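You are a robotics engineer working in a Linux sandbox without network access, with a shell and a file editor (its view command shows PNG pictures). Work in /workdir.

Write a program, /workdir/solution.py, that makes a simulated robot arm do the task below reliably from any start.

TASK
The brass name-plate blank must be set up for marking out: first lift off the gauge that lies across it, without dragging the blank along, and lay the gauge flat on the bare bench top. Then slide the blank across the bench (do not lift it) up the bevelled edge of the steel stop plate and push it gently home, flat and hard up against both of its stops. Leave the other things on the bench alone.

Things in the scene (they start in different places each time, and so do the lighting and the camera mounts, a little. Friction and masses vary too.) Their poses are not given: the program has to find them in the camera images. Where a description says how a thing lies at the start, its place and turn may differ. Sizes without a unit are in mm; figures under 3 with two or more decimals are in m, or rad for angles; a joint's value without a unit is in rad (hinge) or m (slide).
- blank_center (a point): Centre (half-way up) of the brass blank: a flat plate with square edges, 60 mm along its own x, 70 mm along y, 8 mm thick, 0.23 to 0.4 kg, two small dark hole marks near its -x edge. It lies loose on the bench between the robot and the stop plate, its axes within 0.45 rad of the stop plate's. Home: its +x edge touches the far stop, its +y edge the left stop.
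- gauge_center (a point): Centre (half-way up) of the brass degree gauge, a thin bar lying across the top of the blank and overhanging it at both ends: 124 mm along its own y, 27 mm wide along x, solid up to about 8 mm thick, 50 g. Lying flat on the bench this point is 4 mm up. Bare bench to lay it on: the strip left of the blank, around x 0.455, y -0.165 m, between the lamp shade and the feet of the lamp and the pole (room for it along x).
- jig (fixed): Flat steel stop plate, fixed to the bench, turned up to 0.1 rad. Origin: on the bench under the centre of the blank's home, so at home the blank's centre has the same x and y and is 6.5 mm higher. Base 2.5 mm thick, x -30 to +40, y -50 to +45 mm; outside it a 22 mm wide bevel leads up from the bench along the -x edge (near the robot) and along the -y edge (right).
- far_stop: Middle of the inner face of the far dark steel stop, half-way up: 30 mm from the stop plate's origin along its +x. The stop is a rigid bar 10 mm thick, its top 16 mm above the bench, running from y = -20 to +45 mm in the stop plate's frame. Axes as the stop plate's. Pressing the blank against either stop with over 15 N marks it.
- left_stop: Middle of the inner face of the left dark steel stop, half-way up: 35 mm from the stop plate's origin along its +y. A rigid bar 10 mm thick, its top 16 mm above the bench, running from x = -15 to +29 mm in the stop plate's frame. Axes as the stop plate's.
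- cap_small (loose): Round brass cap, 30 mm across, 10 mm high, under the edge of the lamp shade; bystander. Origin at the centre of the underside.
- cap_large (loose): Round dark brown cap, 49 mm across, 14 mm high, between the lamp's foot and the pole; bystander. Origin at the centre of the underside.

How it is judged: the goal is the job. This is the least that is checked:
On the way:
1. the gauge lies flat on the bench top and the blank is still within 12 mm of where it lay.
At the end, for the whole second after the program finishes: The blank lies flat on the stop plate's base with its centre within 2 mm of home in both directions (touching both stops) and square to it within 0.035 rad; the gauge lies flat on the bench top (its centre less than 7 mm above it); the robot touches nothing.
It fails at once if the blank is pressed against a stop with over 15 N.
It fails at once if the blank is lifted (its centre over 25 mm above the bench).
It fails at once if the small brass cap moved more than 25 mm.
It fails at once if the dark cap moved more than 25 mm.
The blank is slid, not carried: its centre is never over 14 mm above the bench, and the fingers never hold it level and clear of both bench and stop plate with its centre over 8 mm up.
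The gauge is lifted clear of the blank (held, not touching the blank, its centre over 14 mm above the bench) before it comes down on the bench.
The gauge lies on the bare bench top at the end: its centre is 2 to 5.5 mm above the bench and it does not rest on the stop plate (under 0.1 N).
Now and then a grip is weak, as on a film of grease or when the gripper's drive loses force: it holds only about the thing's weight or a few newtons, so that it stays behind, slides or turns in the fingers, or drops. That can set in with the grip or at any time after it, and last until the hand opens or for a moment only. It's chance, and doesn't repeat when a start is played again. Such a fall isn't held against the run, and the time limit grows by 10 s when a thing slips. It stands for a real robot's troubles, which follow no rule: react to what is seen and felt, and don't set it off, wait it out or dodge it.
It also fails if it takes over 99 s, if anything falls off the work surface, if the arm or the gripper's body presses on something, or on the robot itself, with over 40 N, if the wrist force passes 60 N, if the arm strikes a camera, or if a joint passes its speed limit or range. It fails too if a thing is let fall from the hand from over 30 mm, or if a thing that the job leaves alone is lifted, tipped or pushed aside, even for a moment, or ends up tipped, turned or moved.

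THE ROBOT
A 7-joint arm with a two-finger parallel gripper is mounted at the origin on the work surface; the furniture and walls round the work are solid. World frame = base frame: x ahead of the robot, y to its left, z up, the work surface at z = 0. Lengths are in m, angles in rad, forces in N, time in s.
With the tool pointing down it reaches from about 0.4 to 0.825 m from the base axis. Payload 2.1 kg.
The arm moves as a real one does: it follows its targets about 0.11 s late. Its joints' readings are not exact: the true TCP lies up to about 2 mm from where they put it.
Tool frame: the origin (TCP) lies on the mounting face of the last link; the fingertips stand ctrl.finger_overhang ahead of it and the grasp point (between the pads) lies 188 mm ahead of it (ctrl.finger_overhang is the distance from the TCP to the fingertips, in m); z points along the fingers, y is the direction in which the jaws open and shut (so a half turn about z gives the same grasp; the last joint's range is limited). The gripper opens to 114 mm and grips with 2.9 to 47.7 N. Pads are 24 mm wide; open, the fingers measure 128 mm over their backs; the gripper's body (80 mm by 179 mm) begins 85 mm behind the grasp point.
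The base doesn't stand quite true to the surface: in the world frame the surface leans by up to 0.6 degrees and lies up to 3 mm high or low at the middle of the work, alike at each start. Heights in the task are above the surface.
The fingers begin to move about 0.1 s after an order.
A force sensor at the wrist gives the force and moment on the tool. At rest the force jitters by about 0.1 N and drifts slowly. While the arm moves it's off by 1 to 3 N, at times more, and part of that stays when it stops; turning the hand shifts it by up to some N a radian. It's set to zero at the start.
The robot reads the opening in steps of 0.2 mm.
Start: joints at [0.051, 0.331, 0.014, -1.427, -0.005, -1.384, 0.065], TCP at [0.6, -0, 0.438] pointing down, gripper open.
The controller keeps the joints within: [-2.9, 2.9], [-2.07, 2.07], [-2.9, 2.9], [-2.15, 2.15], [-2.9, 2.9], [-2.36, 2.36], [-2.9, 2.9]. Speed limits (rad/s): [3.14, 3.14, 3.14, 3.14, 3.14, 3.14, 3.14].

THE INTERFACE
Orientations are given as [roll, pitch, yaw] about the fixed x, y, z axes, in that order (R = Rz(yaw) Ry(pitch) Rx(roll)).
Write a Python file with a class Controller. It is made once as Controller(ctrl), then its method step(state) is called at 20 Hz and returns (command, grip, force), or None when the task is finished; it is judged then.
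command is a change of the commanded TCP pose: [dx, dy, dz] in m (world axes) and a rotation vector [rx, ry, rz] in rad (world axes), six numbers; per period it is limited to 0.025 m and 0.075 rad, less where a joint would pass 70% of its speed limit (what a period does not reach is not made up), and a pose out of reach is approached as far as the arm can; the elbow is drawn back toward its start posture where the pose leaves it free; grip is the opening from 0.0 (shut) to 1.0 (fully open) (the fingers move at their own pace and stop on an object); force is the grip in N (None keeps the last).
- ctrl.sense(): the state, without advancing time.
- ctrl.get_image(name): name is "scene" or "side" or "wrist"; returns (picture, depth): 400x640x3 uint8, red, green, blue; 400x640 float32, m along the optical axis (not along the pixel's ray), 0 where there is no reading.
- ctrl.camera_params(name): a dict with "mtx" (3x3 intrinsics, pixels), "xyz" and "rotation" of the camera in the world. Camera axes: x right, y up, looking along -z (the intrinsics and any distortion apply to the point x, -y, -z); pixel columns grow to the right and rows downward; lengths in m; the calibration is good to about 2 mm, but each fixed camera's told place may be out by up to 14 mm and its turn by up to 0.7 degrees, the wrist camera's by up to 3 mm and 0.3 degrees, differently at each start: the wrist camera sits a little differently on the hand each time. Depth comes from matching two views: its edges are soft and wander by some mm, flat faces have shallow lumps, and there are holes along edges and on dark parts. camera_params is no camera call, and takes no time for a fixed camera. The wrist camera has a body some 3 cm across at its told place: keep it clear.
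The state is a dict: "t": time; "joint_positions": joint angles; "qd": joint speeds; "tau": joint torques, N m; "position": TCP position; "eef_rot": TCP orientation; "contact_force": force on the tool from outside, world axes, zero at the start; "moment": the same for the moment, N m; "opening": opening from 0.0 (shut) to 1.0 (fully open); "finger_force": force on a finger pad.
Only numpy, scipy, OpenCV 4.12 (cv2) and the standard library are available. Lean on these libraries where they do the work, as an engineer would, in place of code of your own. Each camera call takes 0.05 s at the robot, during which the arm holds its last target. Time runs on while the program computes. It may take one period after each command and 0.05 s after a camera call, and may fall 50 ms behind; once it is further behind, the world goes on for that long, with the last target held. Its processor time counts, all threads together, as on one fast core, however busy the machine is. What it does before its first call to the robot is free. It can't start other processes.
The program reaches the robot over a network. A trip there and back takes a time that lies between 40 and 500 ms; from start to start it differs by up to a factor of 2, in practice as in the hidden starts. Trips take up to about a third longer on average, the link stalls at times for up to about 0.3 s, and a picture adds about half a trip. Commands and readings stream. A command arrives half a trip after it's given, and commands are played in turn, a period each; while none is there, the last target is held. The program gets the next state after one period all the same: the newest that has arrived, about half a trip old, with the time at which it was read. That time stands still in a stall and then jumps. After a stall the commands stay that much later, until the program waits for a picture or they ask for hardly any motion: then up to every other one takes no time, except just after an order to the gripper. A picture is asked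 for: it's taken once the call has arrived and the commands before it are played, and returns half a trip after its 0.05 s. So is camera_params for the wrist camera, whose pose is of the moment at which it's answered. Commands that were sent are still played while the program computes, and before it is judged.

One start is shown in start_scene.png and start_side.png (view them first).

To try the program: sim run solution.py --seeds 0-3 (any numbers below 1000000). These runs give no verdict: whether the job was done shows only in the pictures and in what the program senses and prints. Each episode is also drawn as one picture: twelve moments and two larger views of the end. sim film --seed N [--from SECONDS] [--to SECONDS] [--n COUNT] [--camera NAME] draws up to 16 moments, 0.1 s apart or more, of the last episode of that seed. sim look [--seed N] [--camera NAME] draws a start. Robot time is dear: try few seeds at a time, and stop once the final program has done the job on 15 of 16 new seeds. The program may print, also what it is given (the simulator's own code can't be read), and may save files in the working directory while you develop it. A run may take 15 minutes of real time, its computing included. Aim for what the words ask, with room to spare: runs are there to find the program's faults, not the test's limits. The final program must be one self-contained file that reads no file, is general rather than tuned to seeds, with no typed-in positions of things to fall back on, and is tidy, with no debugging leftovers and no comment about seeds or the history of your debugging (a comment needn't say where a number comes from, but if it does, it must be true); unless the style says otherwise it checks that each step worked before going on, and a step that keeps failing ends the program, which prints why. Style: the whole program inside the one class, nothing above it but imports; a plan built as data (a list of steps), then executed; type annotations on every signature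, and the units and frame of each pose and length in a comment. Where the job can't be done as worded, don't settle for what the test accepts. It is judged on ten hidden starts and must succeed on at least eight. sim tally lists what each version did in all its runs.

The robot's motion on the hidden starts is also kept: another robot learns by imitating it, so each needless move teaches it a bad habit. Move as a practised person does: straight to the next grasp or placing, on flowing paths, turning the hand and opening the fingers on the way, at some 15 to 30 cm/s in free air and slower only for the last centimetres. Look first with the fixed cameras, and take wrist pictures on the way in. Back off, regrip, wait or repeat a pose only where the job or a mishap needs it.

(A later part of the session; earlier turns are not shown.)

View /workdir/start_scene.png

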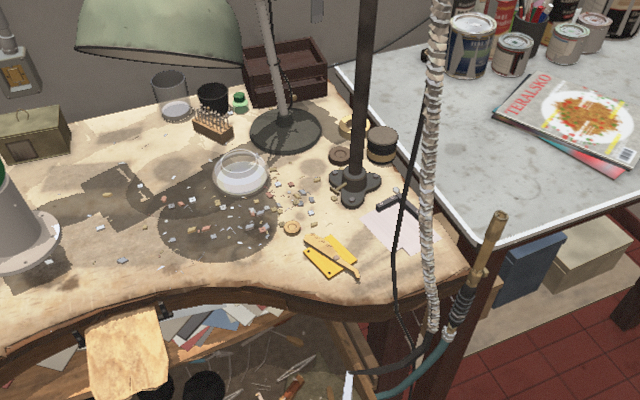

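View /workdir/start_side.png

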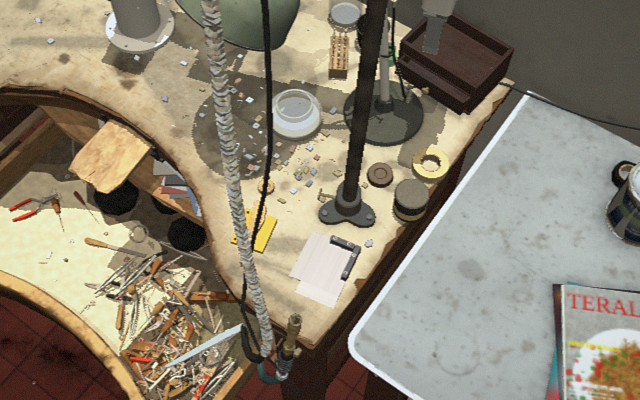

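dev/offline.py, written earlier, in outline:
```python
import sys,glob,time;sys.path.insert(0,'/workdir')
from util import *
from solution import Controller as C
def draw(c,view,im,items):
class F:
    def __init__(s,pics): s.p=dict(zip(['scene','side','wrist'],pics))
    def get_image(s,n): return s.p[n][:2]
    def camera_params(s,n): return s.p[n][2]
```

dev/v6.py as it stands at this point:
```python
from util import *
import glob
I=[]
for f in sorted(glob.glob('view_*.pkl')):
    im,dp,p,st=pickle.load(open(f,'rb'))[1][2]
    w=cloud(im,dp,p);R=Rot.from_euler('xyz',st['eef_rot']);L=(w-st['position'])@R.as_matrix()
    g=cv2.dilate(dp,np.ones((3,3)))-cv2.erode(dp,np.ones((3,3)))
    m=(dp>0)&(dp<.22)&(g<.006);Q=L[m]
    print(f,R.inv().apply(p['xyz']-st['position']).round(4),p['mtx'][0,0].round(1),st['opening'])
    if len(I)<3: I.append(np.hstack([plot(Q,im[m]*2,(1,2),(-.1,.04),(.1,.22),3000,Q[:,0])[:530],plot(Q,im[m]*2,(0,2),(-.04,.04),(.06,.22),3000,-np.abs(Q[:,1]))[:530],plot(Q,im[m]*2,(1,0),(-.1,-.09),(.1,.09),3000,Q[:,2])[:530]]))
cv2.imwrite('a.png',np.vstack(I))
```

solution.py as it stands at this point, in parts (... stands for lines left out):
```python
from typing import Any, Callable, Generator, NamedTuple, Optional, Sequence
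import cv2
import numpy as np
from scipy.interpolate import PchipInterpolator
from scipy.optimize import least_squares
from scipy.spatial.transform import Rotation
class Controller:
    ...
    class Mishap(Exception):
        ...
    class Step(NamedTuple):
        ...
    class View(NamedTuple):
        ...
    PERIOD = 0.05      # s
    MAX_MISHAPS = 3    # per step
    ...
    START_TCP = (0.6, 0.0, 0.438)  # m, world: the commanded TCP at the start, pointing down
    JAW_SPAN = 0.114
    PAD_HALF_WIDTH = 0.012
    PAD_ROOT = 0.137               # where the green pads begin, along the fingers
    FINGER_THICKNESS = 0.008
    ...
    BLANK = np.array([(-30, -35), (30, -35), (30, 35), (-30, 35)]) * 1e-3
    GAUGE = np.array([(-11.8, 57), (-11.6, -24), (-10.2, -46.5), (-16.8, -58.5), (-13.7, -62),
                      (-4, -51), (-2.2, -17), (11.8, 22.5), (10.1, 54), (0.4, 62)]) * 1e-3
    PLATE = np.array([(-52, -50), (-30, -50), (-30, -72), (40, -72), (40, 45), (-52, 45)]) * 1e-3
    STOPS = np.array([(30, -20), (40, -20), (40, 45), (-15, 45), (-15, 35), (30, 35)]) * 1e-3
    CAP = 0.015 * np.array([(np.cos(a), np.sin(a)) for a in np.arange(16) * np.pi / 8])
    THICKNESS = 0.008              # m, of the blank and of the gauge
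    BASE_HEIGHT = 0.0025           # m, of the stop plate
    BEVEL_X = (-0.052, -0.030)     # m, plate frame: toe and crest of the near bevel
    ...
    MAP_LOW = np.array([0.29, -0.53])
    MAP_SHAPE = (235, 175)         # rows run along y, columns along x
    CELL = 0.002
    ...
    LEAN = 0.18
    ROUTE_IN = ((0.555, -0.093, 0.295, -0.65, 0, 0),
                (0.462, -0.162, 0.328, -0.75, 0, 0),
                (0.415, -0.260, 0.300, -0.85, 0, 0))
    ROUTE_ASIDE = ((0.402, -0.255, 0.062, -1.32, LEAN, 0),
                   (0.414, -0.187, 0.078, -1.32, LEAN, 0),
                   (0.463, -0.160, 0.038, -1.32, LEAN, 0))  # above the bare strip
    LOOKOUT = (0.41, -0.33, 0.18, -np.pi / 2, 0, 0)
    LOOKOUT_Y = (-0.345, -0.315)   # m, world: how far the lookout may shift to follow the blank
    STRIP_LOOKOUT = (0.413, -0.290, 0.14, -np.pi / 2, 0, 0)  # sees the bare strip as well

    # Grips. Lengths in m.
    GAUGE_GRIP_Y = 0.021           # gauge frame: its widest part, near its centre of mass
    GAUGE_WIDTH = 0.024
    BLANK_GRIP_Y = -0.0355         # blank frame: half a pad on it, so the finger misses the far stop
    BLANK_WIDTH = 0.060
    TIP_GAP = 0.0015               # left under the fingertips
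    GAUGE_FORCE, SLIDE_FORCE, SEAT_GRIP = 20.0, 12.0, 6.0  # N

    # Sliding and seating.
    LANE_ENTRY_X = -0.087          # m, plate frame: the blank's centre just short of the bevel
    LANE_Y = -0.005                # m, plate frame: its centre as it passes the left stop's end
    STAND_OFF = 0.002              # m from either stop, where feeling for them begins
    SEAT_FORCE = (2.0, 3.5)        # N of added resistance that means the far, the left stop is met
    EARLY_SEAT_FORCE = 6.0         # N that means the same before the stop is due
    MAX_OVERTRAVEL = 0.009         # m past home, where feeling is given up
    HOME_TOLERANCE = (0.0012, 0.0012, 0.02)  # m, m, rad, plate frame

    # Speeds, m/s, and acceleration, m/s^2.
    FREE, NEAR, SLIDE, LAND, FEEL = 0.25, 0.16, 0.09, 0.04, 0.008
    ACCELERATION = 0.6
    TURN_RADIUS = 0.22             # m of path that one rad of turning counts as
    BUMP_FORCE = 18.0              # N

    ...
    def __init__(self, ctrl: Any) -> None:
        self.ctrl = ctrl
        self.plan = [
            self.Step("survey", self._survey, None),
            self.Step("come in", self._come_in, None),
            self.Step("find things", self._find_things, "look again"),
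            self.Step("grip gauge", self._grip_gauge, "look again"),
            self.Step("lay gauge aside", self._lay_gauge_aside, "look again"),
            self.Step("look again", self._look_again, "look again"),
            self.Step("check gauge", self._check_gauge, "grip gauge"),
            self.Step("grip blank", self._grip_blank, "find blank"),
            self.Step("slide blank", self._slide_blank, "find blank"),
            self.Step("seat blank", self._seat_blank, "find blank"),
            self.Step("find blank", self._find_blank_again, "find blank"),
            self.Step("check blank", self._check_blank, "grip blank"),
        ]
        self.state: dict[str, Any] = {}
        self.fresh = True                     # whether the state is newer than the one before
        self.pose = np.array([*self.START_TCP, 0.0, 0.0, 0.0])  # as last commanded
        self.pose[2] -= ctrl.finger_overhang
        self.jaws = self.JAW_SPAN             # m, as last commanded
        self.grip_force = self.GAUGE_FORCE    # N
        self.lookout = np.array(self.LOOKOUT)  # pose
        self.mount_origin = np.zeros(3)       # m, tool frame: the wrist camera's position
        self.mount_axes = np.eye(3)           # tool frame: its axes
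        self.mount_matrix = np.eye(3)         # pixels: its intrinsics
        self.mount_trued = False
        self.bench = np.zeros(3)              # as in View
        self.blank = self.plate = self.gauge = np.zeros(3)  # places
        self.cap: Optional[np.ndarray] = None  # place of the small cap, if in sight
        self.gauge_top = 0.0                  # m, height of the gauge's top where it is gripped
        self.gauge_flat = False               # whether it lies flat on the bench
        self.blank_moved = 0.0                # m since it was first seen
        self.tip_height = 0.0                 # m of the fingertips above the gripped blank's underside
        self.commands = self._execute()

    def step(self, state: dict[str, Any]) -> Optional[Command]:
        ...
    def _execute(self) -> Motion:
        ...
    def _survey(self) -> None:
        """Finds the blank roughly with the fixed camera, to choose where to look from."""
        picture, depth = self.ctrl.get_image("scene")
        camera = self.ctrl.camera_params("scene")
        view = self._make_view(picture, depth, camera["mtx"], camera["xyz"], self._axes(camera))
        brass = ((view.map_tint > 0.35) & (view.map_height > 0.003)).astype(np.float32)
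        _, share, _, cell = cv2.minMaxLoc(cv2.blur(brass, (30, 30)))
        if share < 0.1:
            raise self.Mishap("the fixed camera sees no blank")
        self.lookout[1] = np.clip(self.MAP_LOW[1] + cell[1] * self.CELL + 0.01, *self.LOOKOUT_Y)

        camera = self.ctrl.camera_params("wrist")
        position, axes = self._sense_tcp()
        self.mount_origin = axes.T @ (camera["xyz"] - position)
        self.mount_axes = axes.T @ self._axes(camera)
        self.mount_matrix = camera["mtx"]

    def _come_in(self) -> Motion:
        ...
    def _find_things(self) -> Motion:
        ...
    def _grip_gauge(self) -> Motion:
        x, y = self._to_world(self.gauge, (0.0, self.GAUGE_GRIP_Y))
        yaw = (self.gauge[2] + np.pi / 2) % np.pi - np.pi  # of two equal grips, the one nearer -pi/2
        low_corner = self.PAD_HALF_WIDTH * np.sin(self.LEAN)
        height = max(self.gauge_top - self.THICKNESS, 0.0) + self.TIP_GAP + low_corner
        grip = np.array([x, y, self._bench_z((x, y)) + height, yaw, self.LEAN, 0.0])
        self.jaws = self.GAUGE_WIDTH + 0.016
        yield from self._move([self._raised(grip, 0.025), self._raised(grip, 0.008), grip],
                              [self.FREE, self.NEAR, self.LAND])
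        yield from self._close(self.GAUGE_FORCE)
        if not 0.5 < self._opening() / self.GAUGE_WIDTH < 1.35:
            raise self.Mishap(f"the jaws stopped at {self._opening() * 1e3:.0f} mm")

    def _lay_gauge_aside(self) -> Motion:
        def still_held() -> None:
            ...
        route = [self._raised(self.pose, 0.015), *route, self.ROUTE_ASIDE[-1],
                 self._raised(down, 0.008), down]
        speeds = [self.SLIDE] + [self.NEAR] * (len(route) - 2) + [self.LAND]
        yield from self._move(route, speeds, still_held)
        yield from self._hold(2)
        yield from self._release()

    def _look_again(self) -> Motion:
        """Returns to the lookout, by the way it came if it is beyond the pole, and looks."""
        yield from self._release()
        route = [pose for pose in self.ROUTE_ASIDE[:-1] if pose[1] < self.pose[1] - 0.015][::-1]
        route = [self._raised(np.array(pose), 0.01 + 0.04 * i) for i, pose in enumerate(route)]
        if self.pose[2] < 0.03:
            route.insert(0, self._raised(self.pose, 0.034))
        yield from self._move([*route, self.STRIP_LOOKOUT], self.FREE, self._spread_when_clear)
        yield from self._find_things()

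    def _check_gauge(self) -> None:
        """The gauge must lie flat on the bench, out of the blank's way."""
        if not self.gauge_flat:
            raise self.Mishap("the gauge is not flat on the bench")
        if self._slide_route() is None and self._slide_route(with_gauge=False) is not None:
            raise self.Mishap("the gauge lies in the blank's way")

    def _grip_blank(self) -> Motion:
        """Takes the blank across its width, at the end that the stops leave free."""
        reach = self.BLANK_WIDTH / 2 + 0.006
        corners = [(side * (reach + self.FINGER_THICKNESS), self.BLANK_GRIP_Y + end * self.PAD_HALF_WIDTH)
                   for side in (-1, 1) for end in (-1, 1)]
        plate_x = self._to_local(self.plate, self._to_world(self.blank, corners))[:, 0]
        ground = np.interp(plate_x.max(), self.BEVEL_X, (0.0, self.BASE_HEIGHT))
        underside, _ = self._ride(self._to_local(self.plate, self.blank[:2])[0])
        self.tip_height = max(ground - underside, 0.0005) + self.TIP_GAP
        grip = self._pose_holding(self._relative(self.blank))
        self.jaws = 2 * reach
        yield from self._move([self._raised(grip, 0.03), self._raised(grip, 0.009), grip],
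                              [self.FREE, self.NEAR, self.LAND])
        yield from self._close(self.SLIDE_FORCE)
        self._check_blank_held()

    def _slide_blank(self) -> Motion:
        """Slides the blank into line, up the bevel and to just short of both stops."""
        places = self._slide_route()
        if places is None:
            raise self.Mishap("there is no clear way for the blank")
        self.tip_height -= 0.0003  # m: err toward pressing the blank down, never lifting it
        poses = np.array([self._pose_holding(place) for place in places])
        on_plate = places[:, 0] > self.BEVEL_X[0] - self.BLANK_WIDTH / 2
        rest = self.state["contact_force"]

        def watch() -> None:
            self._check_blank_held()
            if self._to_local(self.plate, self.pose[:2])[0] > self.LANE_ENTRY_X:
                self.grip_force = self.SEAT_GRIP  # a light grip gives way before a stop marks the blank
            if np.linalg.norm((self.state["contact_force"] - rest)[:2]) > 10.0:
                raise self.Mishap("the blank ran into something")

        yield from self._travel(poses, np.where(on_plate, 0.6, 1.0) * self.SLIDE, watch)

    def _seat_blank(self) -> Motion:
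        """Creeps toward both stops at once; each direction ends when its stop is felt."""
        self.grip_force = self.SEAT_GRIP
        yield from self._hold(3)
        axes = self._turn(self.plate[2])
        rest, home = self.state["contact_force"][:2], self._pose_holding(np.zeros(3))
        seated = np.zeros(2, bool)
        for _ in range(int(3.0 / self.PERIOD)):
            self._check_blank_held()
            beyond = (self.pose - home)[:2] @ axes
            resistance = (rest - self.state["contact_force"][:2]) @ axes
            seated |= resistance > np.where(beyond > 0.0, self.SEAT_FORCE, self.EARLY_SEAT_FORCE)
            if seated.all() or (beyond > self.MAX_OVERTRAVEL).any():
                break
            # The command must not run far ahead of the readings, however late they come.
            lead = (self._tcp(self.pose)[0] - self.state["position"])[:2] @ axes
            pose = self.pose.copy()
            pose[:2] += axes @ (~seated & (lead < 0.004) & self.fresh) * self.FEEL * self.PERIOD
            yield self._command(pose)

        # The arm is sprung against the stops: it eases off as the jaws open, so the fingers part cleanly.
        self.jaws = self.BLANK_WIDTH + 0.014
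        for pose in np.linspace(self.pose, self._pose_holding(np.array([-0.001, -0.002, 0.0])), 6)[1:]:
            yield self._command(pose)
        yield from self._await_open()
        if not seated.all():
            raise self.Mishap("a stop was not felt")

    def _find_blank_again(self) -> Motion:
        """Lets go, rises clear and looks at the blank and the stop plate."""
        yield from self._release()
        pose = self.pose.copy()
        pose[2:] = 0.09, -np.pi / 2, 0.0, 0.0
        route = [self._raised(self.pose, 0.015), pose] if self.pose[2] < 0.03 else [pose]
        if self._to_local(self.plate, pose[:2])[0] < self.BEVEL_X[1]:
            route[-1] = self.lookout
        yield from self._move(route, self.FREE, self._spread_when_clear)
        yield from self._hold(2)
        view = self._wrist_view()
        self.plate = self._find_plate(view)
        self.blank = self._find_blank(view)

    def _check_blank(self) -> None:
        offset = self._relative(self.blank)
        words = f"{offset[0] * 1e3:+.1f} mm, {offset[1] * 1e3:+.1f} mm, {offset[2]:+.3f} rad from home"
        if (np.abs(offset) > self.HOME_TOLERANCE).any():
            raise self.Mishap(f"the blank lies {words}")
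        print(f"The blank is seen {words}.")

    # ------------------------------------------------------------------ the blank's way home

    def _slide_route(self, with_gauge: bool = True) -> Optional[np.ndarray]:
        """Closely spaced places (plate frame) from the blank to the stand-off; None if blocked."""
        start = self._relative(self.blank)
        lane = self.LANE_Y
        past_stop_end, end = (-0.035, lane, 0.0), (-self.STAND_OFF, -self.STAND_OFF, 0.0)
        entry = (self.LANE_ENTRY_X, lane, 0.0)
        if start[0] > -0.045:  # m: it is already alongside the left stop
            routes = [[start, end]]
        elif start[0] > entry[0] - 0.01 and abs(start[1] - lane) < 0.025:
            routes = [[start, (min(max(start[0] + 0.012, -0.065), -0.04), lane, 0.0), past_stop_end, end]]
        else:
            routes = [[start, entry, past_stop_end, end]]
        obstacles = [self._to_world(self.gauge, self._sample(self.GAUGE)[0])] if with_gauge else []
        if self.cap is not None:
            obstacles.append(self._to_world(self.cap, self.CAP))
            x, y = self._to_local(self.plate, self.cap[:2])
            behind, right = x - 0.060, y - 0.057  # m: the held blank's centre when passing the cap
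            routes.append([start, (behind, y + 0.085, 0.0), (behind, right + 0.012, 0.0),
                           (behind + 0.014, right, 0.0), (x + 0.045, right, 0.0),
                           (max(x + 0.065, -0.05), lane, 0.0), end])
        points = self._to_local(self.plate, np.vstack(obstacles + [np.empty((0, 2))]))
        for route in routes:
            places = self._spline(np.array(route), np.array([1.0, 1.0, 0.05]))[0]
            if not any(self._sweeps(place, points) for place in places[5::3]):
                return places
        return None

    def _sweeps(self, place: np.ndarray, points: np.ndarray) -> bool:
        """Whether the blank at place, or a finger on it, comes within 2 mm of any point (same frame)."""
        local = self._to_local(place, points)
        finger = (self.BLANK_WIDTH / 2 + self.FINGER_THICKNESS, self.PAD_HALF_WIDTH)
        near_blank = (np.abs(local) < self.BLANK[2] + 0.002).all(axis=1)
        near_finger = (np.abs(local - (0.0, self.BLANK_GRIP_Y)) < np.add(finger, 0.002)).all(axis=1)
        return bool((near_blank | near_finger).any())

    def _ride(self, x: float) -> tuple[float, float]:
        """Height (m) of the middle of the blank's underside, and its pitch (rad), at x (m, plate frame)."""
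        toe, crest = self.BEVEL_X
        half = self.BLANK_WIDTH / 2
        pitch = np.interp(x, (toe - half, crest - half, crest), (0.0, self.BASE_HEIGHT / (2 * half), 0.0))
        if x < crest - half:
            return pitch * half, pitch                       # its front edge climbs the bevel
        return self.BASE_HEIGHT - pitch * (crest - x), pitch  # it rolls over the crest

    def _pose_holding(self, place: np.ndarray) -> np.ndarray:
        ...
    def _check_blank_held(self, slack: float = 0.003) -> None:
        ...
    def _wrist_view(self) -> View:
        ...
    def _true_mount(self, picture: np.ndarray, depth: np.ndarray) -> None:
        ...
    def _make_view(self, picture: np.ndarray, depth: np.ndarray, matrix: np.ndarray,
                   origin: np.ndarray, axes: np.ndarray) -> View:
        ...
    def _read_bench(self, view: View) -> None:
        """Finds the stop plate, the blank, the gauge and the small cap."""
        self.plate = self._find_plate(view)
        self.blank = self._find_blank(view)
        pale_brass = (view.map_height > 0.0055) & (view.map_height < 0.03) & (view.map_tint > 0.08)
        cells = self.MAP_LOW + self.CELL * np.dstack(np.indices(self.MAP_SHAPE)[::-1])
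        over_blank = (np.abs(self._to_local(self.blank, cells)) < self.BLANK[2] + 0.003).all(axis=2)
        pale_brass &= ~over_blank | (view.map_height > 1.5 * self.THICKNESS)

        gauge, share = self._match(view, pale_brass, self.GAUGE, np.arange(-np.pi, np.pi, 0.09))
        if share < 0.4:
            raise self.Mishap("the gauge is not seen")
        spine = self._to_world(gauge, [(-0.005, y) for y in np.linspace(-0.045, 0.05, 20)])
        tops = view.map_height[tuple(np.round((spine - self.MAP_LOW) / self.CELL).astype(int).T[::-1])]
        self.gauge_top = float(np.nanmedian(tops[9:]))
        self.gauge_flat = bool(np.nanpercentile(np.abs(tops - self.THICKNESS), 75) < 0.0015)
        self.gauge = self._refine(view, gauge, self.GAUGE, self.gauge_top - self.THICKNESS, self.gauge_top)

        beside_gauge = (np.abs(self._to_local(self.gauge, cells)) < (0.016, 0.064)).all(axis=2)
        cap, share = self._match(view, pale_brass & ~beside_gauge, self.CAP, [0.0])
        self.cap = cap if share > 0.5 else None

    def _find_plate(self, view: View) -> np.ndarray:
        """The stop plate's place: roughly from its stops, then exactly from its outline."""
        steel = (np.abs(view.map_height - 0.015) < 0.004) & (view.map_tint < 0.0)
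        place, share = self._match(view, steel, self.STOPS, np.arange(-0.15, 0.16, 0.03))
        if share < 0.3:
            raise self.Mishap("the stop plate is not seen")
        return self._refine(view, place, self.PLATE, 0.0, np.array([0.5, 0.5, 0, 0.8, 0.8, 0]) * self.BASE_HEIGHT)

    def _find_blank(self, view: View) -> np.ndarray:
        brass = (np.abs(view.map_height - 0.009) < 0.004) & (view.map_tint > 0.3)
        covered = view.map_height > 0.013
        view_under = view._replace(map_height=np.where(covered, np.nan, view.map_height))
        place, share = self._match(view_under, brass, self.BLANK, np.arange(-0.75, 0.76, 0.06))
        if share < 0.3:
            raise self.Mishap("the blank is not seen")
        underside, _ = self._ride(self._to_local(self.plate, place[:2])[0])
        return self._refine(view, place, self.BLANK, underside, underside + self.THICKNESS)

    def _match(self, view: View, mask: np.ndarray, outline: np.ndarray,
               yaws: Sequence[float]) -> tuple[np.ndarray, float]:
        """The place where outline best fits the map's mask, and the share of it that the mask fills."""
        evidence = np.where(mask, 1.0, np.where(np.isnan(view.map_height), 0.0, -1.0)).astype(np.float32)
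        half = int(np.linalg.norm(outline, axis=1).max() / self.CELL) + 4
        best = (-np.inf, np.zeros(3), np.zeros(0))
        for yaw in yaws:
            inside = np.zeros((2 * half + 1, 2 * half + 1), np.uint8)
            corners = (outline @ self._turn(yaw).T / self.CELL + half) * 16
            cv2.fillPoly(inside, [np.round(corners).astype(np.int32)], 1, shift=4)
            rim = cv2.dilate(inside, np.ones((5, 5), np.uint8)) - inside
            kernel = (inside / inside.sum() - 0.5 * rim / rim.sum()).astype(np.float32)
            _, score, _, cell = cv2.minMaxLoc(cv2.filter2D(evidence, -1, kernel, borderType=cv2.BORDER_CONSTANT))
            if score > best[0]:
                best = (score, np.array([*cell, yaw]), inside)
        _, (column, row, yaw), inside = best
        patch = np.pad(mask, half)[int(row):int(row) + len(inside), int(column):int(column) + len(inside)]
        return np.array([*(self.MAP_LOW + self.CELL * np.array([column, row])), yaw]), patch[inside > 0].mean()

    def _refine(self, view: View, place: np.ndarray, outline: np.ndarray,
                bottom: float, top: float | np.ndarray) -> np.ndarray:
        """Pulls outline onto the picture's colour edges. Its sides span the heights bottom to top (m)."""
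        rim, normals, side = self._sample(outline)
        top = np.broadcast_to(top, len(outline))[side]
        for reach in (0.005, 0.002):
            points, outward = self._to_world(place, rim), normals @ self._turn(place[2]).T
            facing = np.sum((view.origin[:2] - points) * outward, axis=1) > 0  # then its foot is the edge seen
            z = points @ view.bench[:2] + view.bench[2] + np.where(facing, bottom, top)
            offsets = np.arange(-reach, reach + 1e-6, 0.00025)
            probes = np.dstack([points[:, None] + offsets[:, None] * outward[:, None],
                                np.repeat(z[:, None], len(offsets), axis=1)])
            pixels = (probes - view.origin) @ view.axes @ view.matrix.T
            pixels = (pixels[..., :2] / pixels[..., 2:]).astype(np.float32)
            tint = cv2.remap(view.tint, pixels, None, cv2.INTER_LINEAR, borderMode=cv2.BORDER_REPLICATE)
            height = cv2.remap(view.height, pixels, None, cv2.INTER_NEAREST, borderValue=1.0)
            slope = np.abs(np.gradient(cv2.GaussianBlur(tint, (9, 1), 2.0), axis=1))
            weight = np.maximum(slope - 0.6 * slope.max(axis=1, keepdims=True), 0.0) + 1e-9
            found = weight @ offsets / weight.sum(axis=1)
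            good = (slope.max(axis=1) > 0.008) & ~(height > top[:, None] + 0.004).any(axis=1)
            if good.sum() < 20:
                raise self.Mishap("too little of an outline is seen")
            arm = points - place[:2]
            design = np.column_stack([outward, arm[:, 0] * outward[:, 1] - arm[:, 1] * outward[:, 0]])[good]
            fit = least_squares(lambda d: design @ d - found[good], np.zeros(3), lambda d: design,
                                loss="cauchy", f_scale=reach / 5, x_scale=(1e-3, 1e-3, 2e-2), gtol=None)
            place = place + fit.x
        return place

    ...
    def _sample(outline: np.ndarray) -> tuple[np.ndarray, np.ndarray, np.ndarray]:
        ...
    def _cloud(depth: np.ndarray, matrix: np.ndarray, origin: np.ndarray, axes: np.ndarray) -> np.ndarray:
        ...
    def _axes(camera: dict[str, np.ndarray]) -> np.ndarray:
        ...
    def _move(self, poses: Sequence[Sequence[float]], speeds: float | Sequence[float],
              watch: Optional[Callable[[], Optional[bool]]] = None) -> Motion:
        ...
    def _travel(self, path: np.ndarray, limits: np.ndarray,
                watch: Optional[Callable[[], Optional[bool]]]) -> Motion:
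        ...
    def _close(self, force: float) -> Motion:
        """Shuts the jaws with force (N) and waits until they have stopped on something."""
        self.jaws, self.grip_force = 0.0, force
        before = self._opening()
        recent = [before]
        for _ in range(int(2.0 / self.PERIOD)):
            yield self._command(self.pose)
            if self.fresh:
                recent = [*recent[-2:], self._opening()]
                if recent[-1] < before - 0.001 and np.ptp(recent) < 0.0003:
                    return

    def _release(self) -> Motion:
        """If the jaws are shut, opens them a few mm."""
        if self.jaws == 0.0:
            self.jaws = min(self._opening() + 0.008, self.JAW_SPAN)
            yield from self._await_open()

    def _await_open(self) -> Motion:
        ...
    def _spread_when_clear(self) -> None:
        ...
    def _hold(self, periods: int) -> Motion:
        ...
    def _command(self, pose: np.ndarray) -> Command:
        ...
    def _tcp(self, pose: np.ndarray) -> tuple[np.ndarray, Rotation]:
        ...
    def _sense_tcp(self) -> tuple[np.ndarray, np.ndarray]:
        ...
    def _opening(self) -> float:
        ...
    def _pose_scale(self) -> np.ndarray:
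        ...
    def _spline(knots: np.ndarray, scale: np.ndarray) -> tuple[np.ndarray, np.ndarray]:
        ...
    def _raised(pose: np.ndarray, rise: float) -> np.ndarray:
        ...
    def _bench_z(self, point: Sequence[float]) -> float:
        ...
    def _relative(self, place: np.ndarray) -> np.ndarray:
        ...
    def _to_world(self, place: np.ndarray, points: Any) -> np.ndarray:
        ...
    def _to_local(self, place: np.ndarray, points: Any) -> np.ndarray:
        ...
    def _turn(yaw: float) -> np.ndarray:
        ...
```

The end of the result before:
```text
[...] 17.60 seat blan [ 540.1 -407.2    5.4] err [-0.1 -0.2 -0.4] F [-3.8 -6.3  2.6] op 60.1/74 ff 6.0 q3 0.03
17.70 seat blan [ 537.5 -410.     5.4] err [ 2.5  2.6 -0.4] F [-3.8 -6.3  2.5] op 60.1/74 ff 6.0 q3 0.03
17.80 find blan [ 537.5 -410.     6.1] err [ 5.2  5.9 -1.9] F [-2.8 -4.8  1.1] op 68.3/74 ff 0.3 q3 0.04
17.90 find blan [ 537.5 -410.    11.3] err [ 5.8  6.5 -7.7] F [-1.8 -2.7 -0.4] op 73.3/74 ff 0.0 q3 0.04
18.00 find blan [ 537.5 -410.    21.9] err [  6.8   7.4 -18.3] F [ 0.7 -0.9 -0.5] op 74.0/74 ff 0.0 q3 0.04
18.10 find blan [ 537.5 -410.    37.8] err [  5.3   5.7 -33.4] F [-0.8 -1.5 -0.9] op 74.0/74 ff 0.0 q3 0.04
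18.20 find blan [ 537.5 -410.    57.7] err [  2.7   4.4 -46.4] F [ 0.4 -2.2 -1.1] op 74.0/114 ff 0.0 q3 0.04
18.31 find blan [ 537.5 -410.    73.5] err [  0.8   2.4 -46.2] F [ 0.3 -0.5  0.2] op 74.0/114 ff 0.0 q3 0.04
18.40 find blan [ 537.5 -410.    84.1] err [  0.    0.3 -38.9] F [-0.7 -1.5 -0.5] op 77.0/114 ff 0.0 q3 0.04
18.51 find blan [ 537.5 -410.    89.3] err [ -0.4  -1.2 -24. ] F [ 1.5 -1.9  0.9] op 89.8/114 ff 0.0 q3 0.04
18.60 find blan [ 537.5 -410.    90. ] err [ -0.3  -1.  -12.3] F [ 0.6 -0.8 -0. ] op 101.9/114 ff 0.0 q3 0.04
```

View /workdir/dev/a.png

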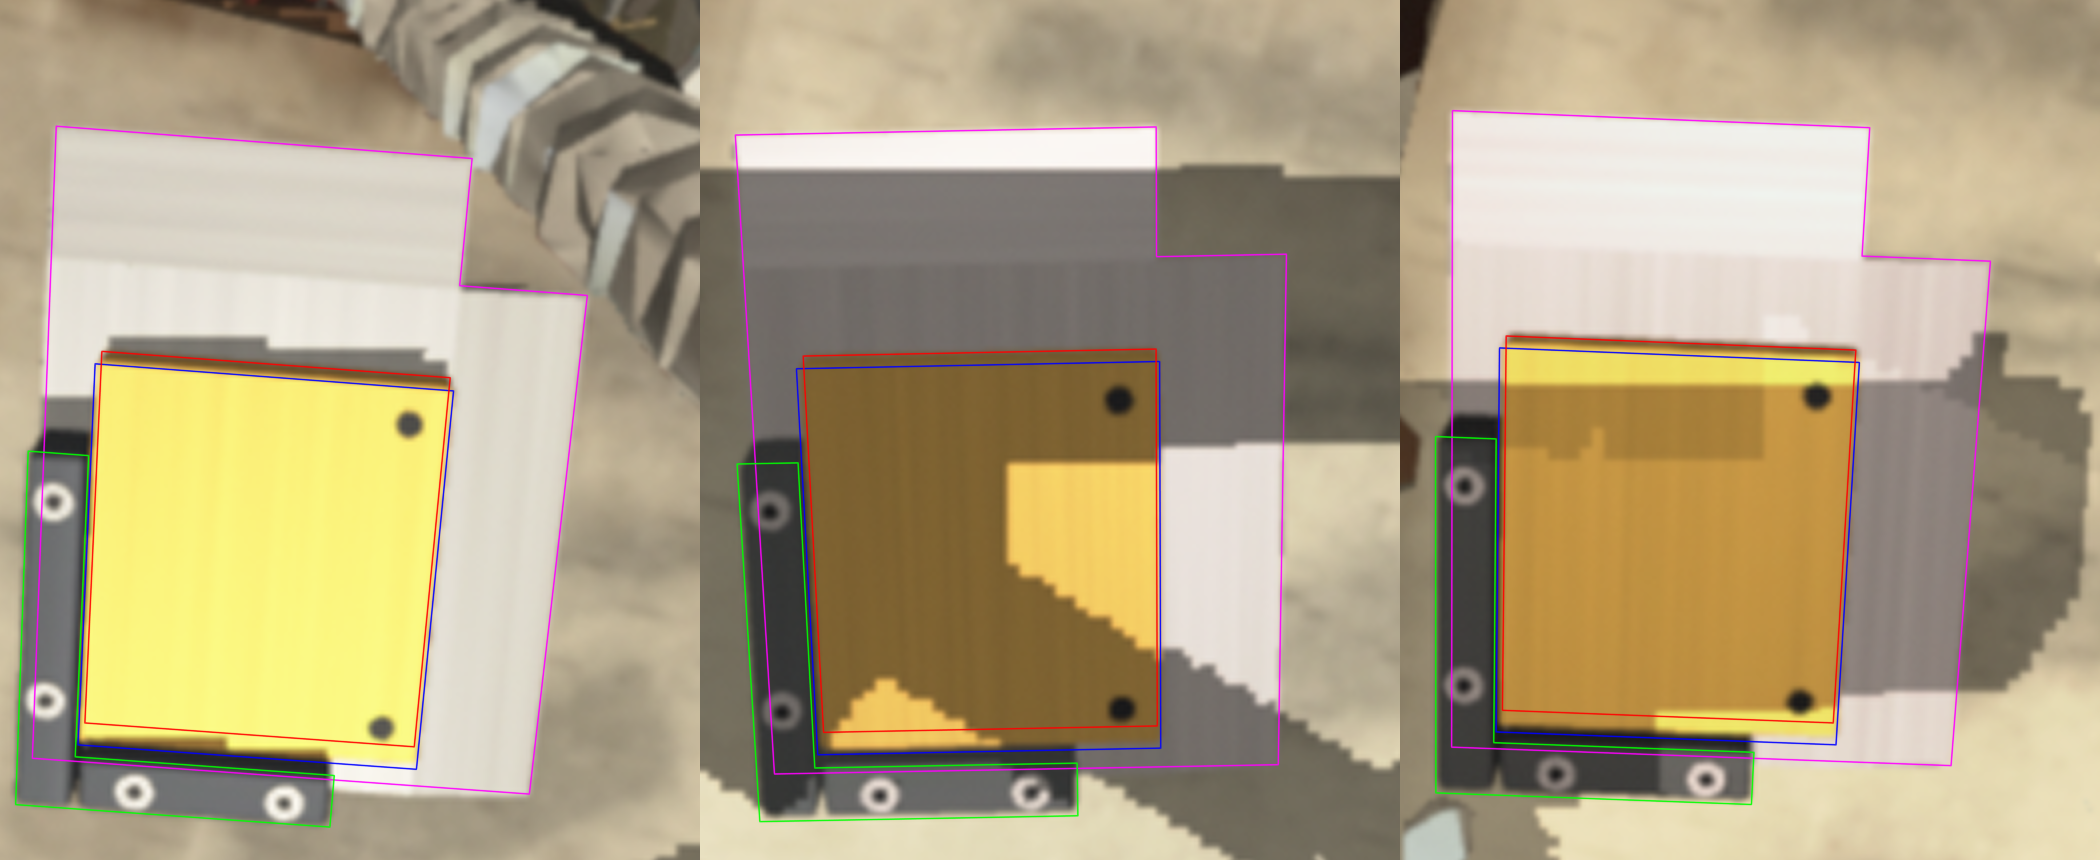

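```bash
cd /workdir; python - <<'E'
s=open('solution.py').read()
def rep(a,b):
    global s
    assert s.count(a)==1,(a,s.count(a)); s=s.replace(a,b)
def block(a,b,new):
    global s
    i=s.index(a);j=s.index(b,i);s=s[:i]+new+s[j:]
rep("(0.413, -0.290, 0.14, -np.pi / 2, 0, 0)","(0.410, -0.290, 0.15, -1.42, 0, 0)")
rep("GAUGE_GRIP_Y = 0.021 ","GAUGE_GRIP_Y = 0.020 ")
block("    LANE_ENTRY_X =","    STAND_OFF =","""    LANE_ENTRY_X = -0.088          # m, plate frame: the blank's centre just short of the bevel
    LANE_Y = -0.008                # m, plate frame: its centre as it passes the left stop's end
""")
rep("    HOME_TOLERANCE = (0.0012, 0.0012, 0.02)  # m, m, rad, plate frame\n","""    HOME_LOW = (-0.0008, -0.0006, -0.02)  # m, m, rad, plate frame: the range of places seen as home
    HOME_HIGH = (0.002, 0.002, 0.02)
""")
rep("        self.blank_moved = 0.0                # m since it was first seen\n","")
rep('''        if share < 0.1:
            raise self.Mishap("the fixed camera sees no blank")
        self.lookout[1] =''','''        if share > 0.1:
            self.lookout[1] =''')
rep('''        yield from self._move([self._raised(grip, 0.025), self._raised(grip, 0.008), grip],
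                              [self.FREE, self.NEAR, self.LAND])
''','''        route = [pose for pose in self.ROUTE_ASIDE[:-1] if pose[1] < y - 0.015]
        route += [self._raised(grip, 0.025), self._raised(grip, 0.008), grip]
        yield from self._move(route, [self.FREE] * (len(route) - 2) + [self.NEAR, self.LAND])
''')
block("    def _look_again(","    def _grip_blank(",'''    def _look_again(self) -> Motion:
        """Leaves the gauge, by the way it came if it is beyond the pole, and looks at the bench."""
        yield from self._release()
        route = [pose for pose in self.ROUTE_ASIDE[:-1] if pose[1] < self.pose[1] - 0.015][::-1]
        route = [self._raised(np.array(pose), 0.01 + 0.04 * i) for i, pose in enumerate(route)]
        if self.pose[2] < 0.03:
            route.insert(0, self._raised(self.pose, 0.034))
        near_strip = self.pose[1] > self.STRIP_LOOKOUT[1] + 0.001
        looked_in_vain = np.allclose(self.pose, self.lookout)
        route.append(self.STRIP_LOOKOUT if near_strip or looked_in_vain else self.lookout)
        yield from self._move(route, self.FREE, self._spread_when_clear)
        yield from self._find_things()

    def _check_gauge(self) -> None:
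        """The gauge must lie flat on the bare bench, out of the blank's way."""
        if not self.gauge_flat:
            raise self.Mishap("the gauge is not flat on the bench")
        rim = self._to_local(self.plate, self._to_world(self.gauge, self._sample(self.GAUGE)[0]))
        if ((rim > self.PLATE.min(axis=0) - 0.003) & (rim < self.PLATE.max(axis=0) + 0.003)).all(axis=1).any():
            raise self.Mishap("the gauge rests on the stop plate")
        places = self._slide_route()
        if places is not None and self._clearance(places, rim).min() < 0.015:
            raise self.Mishap("the gauge lies in the blank's way")

''')
rep('raise self.Mishap("there is no clear way for the blank")','raise self.Mishap("the small cap blocks the blank\'s way")')
block("        # The arm is sprung","        yield from self._await_open()","""        # The arm is sprung against the stops: it eases off as the jaws open, so the fingers part cleanly.
        eased = self._pose_holding(np.array([-0.001, -0.002, 0.0]))
        for count, pose in enumerate(np.linspace(self.pose, eased, 6)[1:]):
            if count == 3:
                self.jaws = self.BLANK_WIDTH + 0.016
            yield self._command(pose)
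""")
rep("lead < 0.004)","lead < 0.0045)")
rep('''        if self._to_local(self.plate, pose[:2])[0] < self.BEVEL_X[1]:
''','''        off_plate = self._to_local(self.plate, pose[:2])[0] < self.BEVEL_X[1]
        looked_in_vain = np.allclose(self.pose, pose)
        if off_plate or looked_in_vain:
''')
rep("if (np.abs(offset) > self.HOME_TOLERANCE).any():","if (offset < self.HOME_LOW).any() or (offset > self.HOME_HIGH).any():")
block("    def _slide_route(","    def _ride(",'''    def _slide_route(self) -> Optional[np.ndarray]:
        """Closely spaced places (plate frame) from the blank to the stand-off; None if the cap blocks it."""
        start, lane = self._relative(self.blank), self.LANE_Y
        end = (-self.STAND_OFF, -self.STAND_OFF, 0.0)
        entry_x = np.clip(start[0], self.LANE_ENTRY_X, -0.064)
        routes = [[start, (entry_x, lane + np.clip((start[1] - lane) / 3, -0.014, 0.014), 0.0),
                   (entry_x + 0.017, lane, 0.0), (-0.035, lane, 0.0), end]]
        if start[0] > -0.043:  # m: it is alongside the left stop already
            routes = [[start, end]]
        cap = np.full((1, 2), np.inf)
        if self.cap is not None:
            cap = self._to_local(self.plate, self._to_world(self.cap, self.CAP))
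            x, y = cap.mean(axis=0)
            behind, right = x - 0.061, y - 0.058  # m: the held blank's centre as it passes round the cap
            routes.append([start, (behind, y + 0.07, 0.0), (behind, right + 0.012, 0.0),
                           (behind + 0.014, right, 0.0), (x + 0.045, right, 0.0),
                           (x + 0.06, lane - 0.012, 0.0), end])
        for route in routes:
            places = self._spline(np.array(route), np.array([1.0, 1.0, 0.05]))[0]
            clearance = self._clearance(places, cap)
            if clearance.min() >= min(0.004, clearance[0] - 0.0005):
                return places
        return None

    def _clearance(self, places: np.ndarray, points: np.ndarray) -> np.ndarray:
        """For each place, how near (m) the blank and the fingers on it come to points (m, same frame)."""
        local = np.array([self._to_local(place, points) for place in places])
        fingers = (self.BLANK_WIDTH / 2 + self.FINGER_THICKNESS, self.PAD_HALF_WIDTH)
        outside = np.maximum([np.abs(local) - self.BLANK[2],
                              np.abs(local - (0.0, self.BLANK_GRIP_Y)) - fingers], 0.0)
        return np.linalg.norm(outside, axis=-1).min(axis=(0, 2))

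''')
rep('''        cap = np.full((1, 2), np.inf)
        if self.cap is not None:
            cap = self._to_local(self.plate, self._to_world(self.cap, self.CAP))
            x, y = cap.mean(axis=0)
            behind, right = x - 0.061, y - 0.058  # m: the held blank's centre as it passes round the cap
            routes.append([start, (behind, y + 0.07, 0.0), (behind, right + 0.012, 0.0),
                           (behind + 0.014, right, 0.0), (x + 0.045, right, 0.0),
                           (x + 0.06, lane - 0.012, 0.0), end])
        for route in routes:
            places = self._spline(np.array(route), np.array([1.0, 1.0, 0.05]))[0]
            clearance''','''        scale = np.array([1.0, 1.0, 0.05])  # one rad counts as 0.05 m of path
        if self.cap is None:
            return self._spline(np.array(direct), scale)[0]

        cap = self._to_local(self.plate, self._to_world(self.cap, self.CAP))
        x, y = cap.mean(axis=0)
        behind, right = x - 0.061, y - 0.058  # m: the held blank's centre as it passes round the cap
        detour = [start, (behind, y + 0.07, 0.0), (behind, right + 0.012, 0.0), (behind + 0.014, right, 0.0),
                  (x + 0.045, right, 0.0), (x + 0.06, lane - 0.012, 0.0), end]
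        for route in (direct, detour) if y < start[1] else (direct,):
            places = self._spline(np.array(route), scale)[0]
            clearance''')
rep('''        routes = [[start, (entry_x, lane + np.clip((start[1] - lane) / 3, -0.014, 0.014), 0.0),
                   (entry_x + 0.017, lane, 0.0), (-0.035, lane, 0.0), end]]''','''        direct = [start, (entry_x, lane + np.clip((start[1] - lane) / 3, -0.014, 0.014), 0.0),
                  (entry_x + 0.017, lane, 0.0), (-0.035, lane, 0.0), end]''')
rep("            routes = [[start, end]]","            direct = [start, end]")
block("        gauge, share = self._match(view, pale_brass","    def _find_plate(",'''        yaws = np.arange(-np.pi, np.pi, 0.09)
        outline = self.GAUGE
        gauge, share, fill = self._match(view, pale_brass, outline, yaws)
        if fill < 0.9:  # it may have fallen on its back
            mirrored = self.GAUGE[::-1] * (-1, 1)
            other = self._match(view, pale_brass, mirrored, yaws)
            if other[1] > share:
                outline, (gauge, share, fill) = mirrored, other
        if share < 0.35:
            raise self.Mishap("the gauge is not seen")
        local = self._to_local(gauge, cells)
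        on_gauge = (np.abs(local) < (0.012, 0.062)).all(axis=2)
        face = on_gauge & (cv2.erode(pale_brass.astype(np.uint8), np.ones((3, 3), np.uint8)) > 0)
        if face.sum() < 30:
            raise self.Mishap("too little of the gauge is seen")
        tops = view.map_height[face]
        self.gauge_flat = bool(np.percentile(np.abs(tops - self.THICKNESS), 85) < 0.0013)
        self.gauge_top = float(np.median(tops[np.argsort(np.abs(local[face, 1] - self.GAUGE_GRIP_Y))[:60]]))
        self.gauge = self._refine(view, gauge, outline, self.gauge_top - self.THICKNESS, self.gauge_top)

        cap, share, _ = self._match(view, pale_brass & ~on_gauge, self.CAP, [0.0])
        self.cap = cap if share > 0.6 else None

''')
rep("place, share = self._match(view, steel","place, share, _ = self._match(view, steel")
rep("place, share = self._match(view_under, brass, self.BLANK, np.arange(-0.75, 0.76, 0.06))","place, share, _ = self._match(view_under, brass, self.BLANK, np.arange(-0.9, 0.91, 0.06))")
block("    def _match(","    def _refine(",'''    def _match(self, view: View, mask: np.ndarray, outline: np.ndarray,
               yaws: Sequence[float]) -> tuple[np.ndarray, float, float]:
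        """The place where outline best fits the map's mask, and how much of it, and of its seen part, is filled."""
        evidence = np.where(mask, 1.0, np.where(np.isnan(view.map_height), 0.0, -1.0)).astype(np.float32)
        half = int(np.linalg.norm(outline, axis=1).max() / self.CELL) + 4
        size = 2 * half + 1
        candidates = []
        for yaw in yaws:
            inside = np.zeros((size, size), np.uint8)
            corners = (outline @ self._turn(yaw).T / self.CELL + half) * 16
            cv2.fillPoly(inside, [np.round(corners).astype(np.int32)], 1, shift=4)
            rim = cv2.dilate(inside, np.ones((5, 5), np.uint8)) - inside
            kernel = (inside / inside.sum() - 0.5 * rim / rim.sum()).astype(np.float32)
            scores = cv2.filter2D(evidence, -1, kernel, borderType=cv2.BORDER_CONSTANT)
            _, score, _, cell = cv2.minMaxLoc(scores)
            candidates.append((score, cell, yaw, inside))
        _, (column, row), yaw, inside = max(candidates, key=lambda candidate: candidate[0])
        found = np.pad(evidence, half)[row:row + size, column:column + size][inside > 0]
        place = np.r_[self.MAP_LOW + self.CELL * np.array([column, row]), yaw]
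        return place, np.mean(found > 0), np.sum(found > 0) / max(np.count_nonzero(found), 1)

''')
rep('''        self.jaws, self.grip_force = 0.0, force
        before = self._opening()
        recent = [before]
''','''        before, recent = self.jaws, [self.jaws]
        self.jaws, self.grip_force = 0.0, force
''')
rep("recent[-1] < before - 0.001 and","recent[-1] < before - 0.002 and")
open('solution.py','w').write(s)
E
cd dev; cat > replay.py <<'E'
from offline import *
np.set_printoptions(suppress=True,linewidth=220,precision=4)
class D(C):
    def _match(s,*a):
        r=super()._match(*a); s.m.append((round(float(r[1]),2),round(float(r[2]),2))); return r
for f in sorted(glob.glob('view_*.pkl')):
    pics=pickle.load(open(f,'rb'))[1];c=D(F(pics));c.m=[];c._survey();c._read_bench(c._wrist_view());r=c._slide_route()
    print(f,c.m,c.gauge_flat,'%.4f'%c.gauge_top,None if r is None else (len(r),c._clearance(r,c._to_local(c.plate,c._to_world(c.cap,c.CAP))).min().round(4)))
for f in sys.argv[1:] or sorted(glob.glob('log_*.pkl')):
    log,pics,notes,M=pickle.load(open(f,'rb'))
    for n,im,dp,st in pics[1:3]:
        c=D(type('x',(),{'finger_overhang':.199}));c.m=[];R=Rot.from_euler('xyz',st['eef_rot']).as_matrix();t=time.process_time()
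        try: c._read_bench(c._make_view(im,dp,M['m'],st['position']+R@M['o'],R@M['a']))
        except c.Mishap as e: print(e)
        print(f,c.m,c.gauge_flat,'%.4f'%c.gauge_top,c.gauge,c.blank,c.cap,'%.2f s'%(time.process_time()-t))
E
OMP_NUM_THREADS=1 OPENBLAS_NUM_THREADS=1 python replay.py
```

```text
view_1032318.pkl [(0.79, 0.81), (0.62, 0.87), (0.84, 0.86), (0.79, 0.8), (0.91, 0.91)] False 0.0163 (117, np.float64(0.1154))
view_1089215.pkl [(0.86, 0.87), (0.66, 0.87), (0.84, 0.84), (0.81, 0.81), (0.84, 0.84)] False 0.0161 (125, np.float64(0.1058))
view_1090014.pkl [(0.78, 0.81), (0.66, 0.88), (0.83, 0.83), (0.8, 0.8), (0.87, 0.87)] False 0.0163 (145, np.float64(0.1188))
view_1179711.pkl [(0.78, 0.8), (0.63, 0.88), (0.85, 0.85), (0.8, 0.8), (0.88, 0.88)] False 0.0161 (154, np.float64(0.0933))
view_821914.pkl [(0.84, 0.84), (0.67, 0.91), (0.86, 0.86), (0.77, 0.78), (0.85, 0.85)] False 0.0160 (349, np.float64(0.0077))
view_841781.pkl [(0.8, 0.81), (0.68, 0.89), (0.85, 0.85), (0.8, 0.8), (0.86, 0.86)] False 0.0162 (128, np.float64(0.0671))
view_850063.pkl [(0.81, 0.83), (0.68, 0.88), (0.85, 0.85), (0.8, 0.8), (0.93, 0.94)] False 0.0159 (132, np.float64(0.1249))
view_880641.pkl [(0.82, 0.83), (0.68, 0.9), (0.85, 0.85), (0.8, 0.8), (0.83, 0.84)] False 0.0163 (127, np.float64(0.0936))
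view_899202.pkl [(0.75, 0.77), (0.66, 0.91), (0.86, 0.87), (0.79, 0.79), (0.91, 0.91)] False 0.0164 (163, np.float64(0.0505))
view_910609.pkl [(0.83, 0.84), (0.67, 0.89), (0.88, 0.89), (0.82, 0.82), (0.87, 0.89)] False 0.0160 (190, np.float64(0.0394))
log_0.4115_-0.2946.pkl [(0.89, 0.91), (0.67, 0.89), (0.87, 0.87), (0.81, 0.81), (0.91, 0.91)] False 0.0160 [ 0.4117 -0.2919 -0.5264] [ 0.4115 -0.2946 -0.2632] [ 0.422 -0.206  0.   ] 0.34 s
log_0.4115_-0.2946.pkl [(0.86, 0.86), (0.94, 0.94), (0.75, 0.84), (0.7, 0.75), (0.88, 0.88)] True 0.0082 [ 0.469  -0.1816  0.2502] [ 0.4109 -0.2957 -0.2659] [ 0.422 -0.206  0.   ] 0.35 s
log_0.4340_-0.3649.pkl [(0.87, 0.9), (0.66, 0.87), (0.84, 0.84), (0.82, 0.82), (0.83, 0.84)] False 0.0160 [ 0.4407 -0.3661 -0.2221] [ 0.434  -0.3649 -0.2252] [ 0.388 -0.206  0.   ] 0.34 s
log_0.4340_-0.3649.pkl [(0.82, 0.82), (0.91, 0.91), (0.73, 0.85), (0.64, 0.84), (0.88, 0.88)] True 0.0083 [ 0.469  -0.1807  0.2401] [ 0.4332 -0.366  -0.2263] [ 0.388 -0.208  0.   ] 0.35 s
log_0.4341_-0.3648.pkl [(0.85, 0.88), (0.66, 0.87), (0.83, 0.83), (0.81, 0.81), (0.84, 0.84)] False 0.0160 [ 0.4407 -0.3661 -0.2219] [ 0.4341 -0.3648 -0.225 ] [ 0.388 -0.206  0.   ] 0.35 s
the gauge is not seen
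log_0.4341_-0.3648.pkl [(0.87, 0.89), (0.9, 0.9), (0.22, 0.78), (0.22, 0.58)] False 0.0000 [0. 0. 0.] [ 0.4343 -0.3665 -0.2239] None 0.34 s
log_0.4469_-0.4246.pkl [(0.78, 0.82), (0.67, 0.9), (0.84, 0.84), (0.82, 0.82), (0.88, 0.9)] False 0.0159 [ 0.4477 -0.4143 -0.5601] [ 0.4469 -0.4246 -0.3678] [ 0.35 -0.24  0.  ] 0.34 s
log_0.4469_-0.4246.pkl [(0.8, 0.82), (0.51, 0.93), (0.54, 0.8), (0.46, 0.74), (0.87, 0.87)] True 0.0081 [ 0.4692 -0.182   0.2442] [ 0.4463 -0.4257 -0.3662] [ 0.35 -0.24  0.  ] 0.35 s
log_0.4568_-0.4175.pkl [(0.8, 0.81), (0.63, 0.87), (0.85, 0.87), (0.8, 0.81), (0.9, 0.9)] False 0.0164 [ 0.4602 -0.4259 -0.1931] [ 0.4568 -0.4175 -0.2255] [ 0.416 -0.218  0.   ] 0.35 s
log_0.4568_-0.4175.pkl [(0.82, 0.82), (0.63, 0.91), (0.67, 0.85), (0.59, 0.81), (0.89, 0.89)] True 0.0081 [ 0.4694 -0.183   0.2364] [ 0.4561 -0.4191 -0.2301] [ 0.414 -0.22   0.   ] 0.35 s
```

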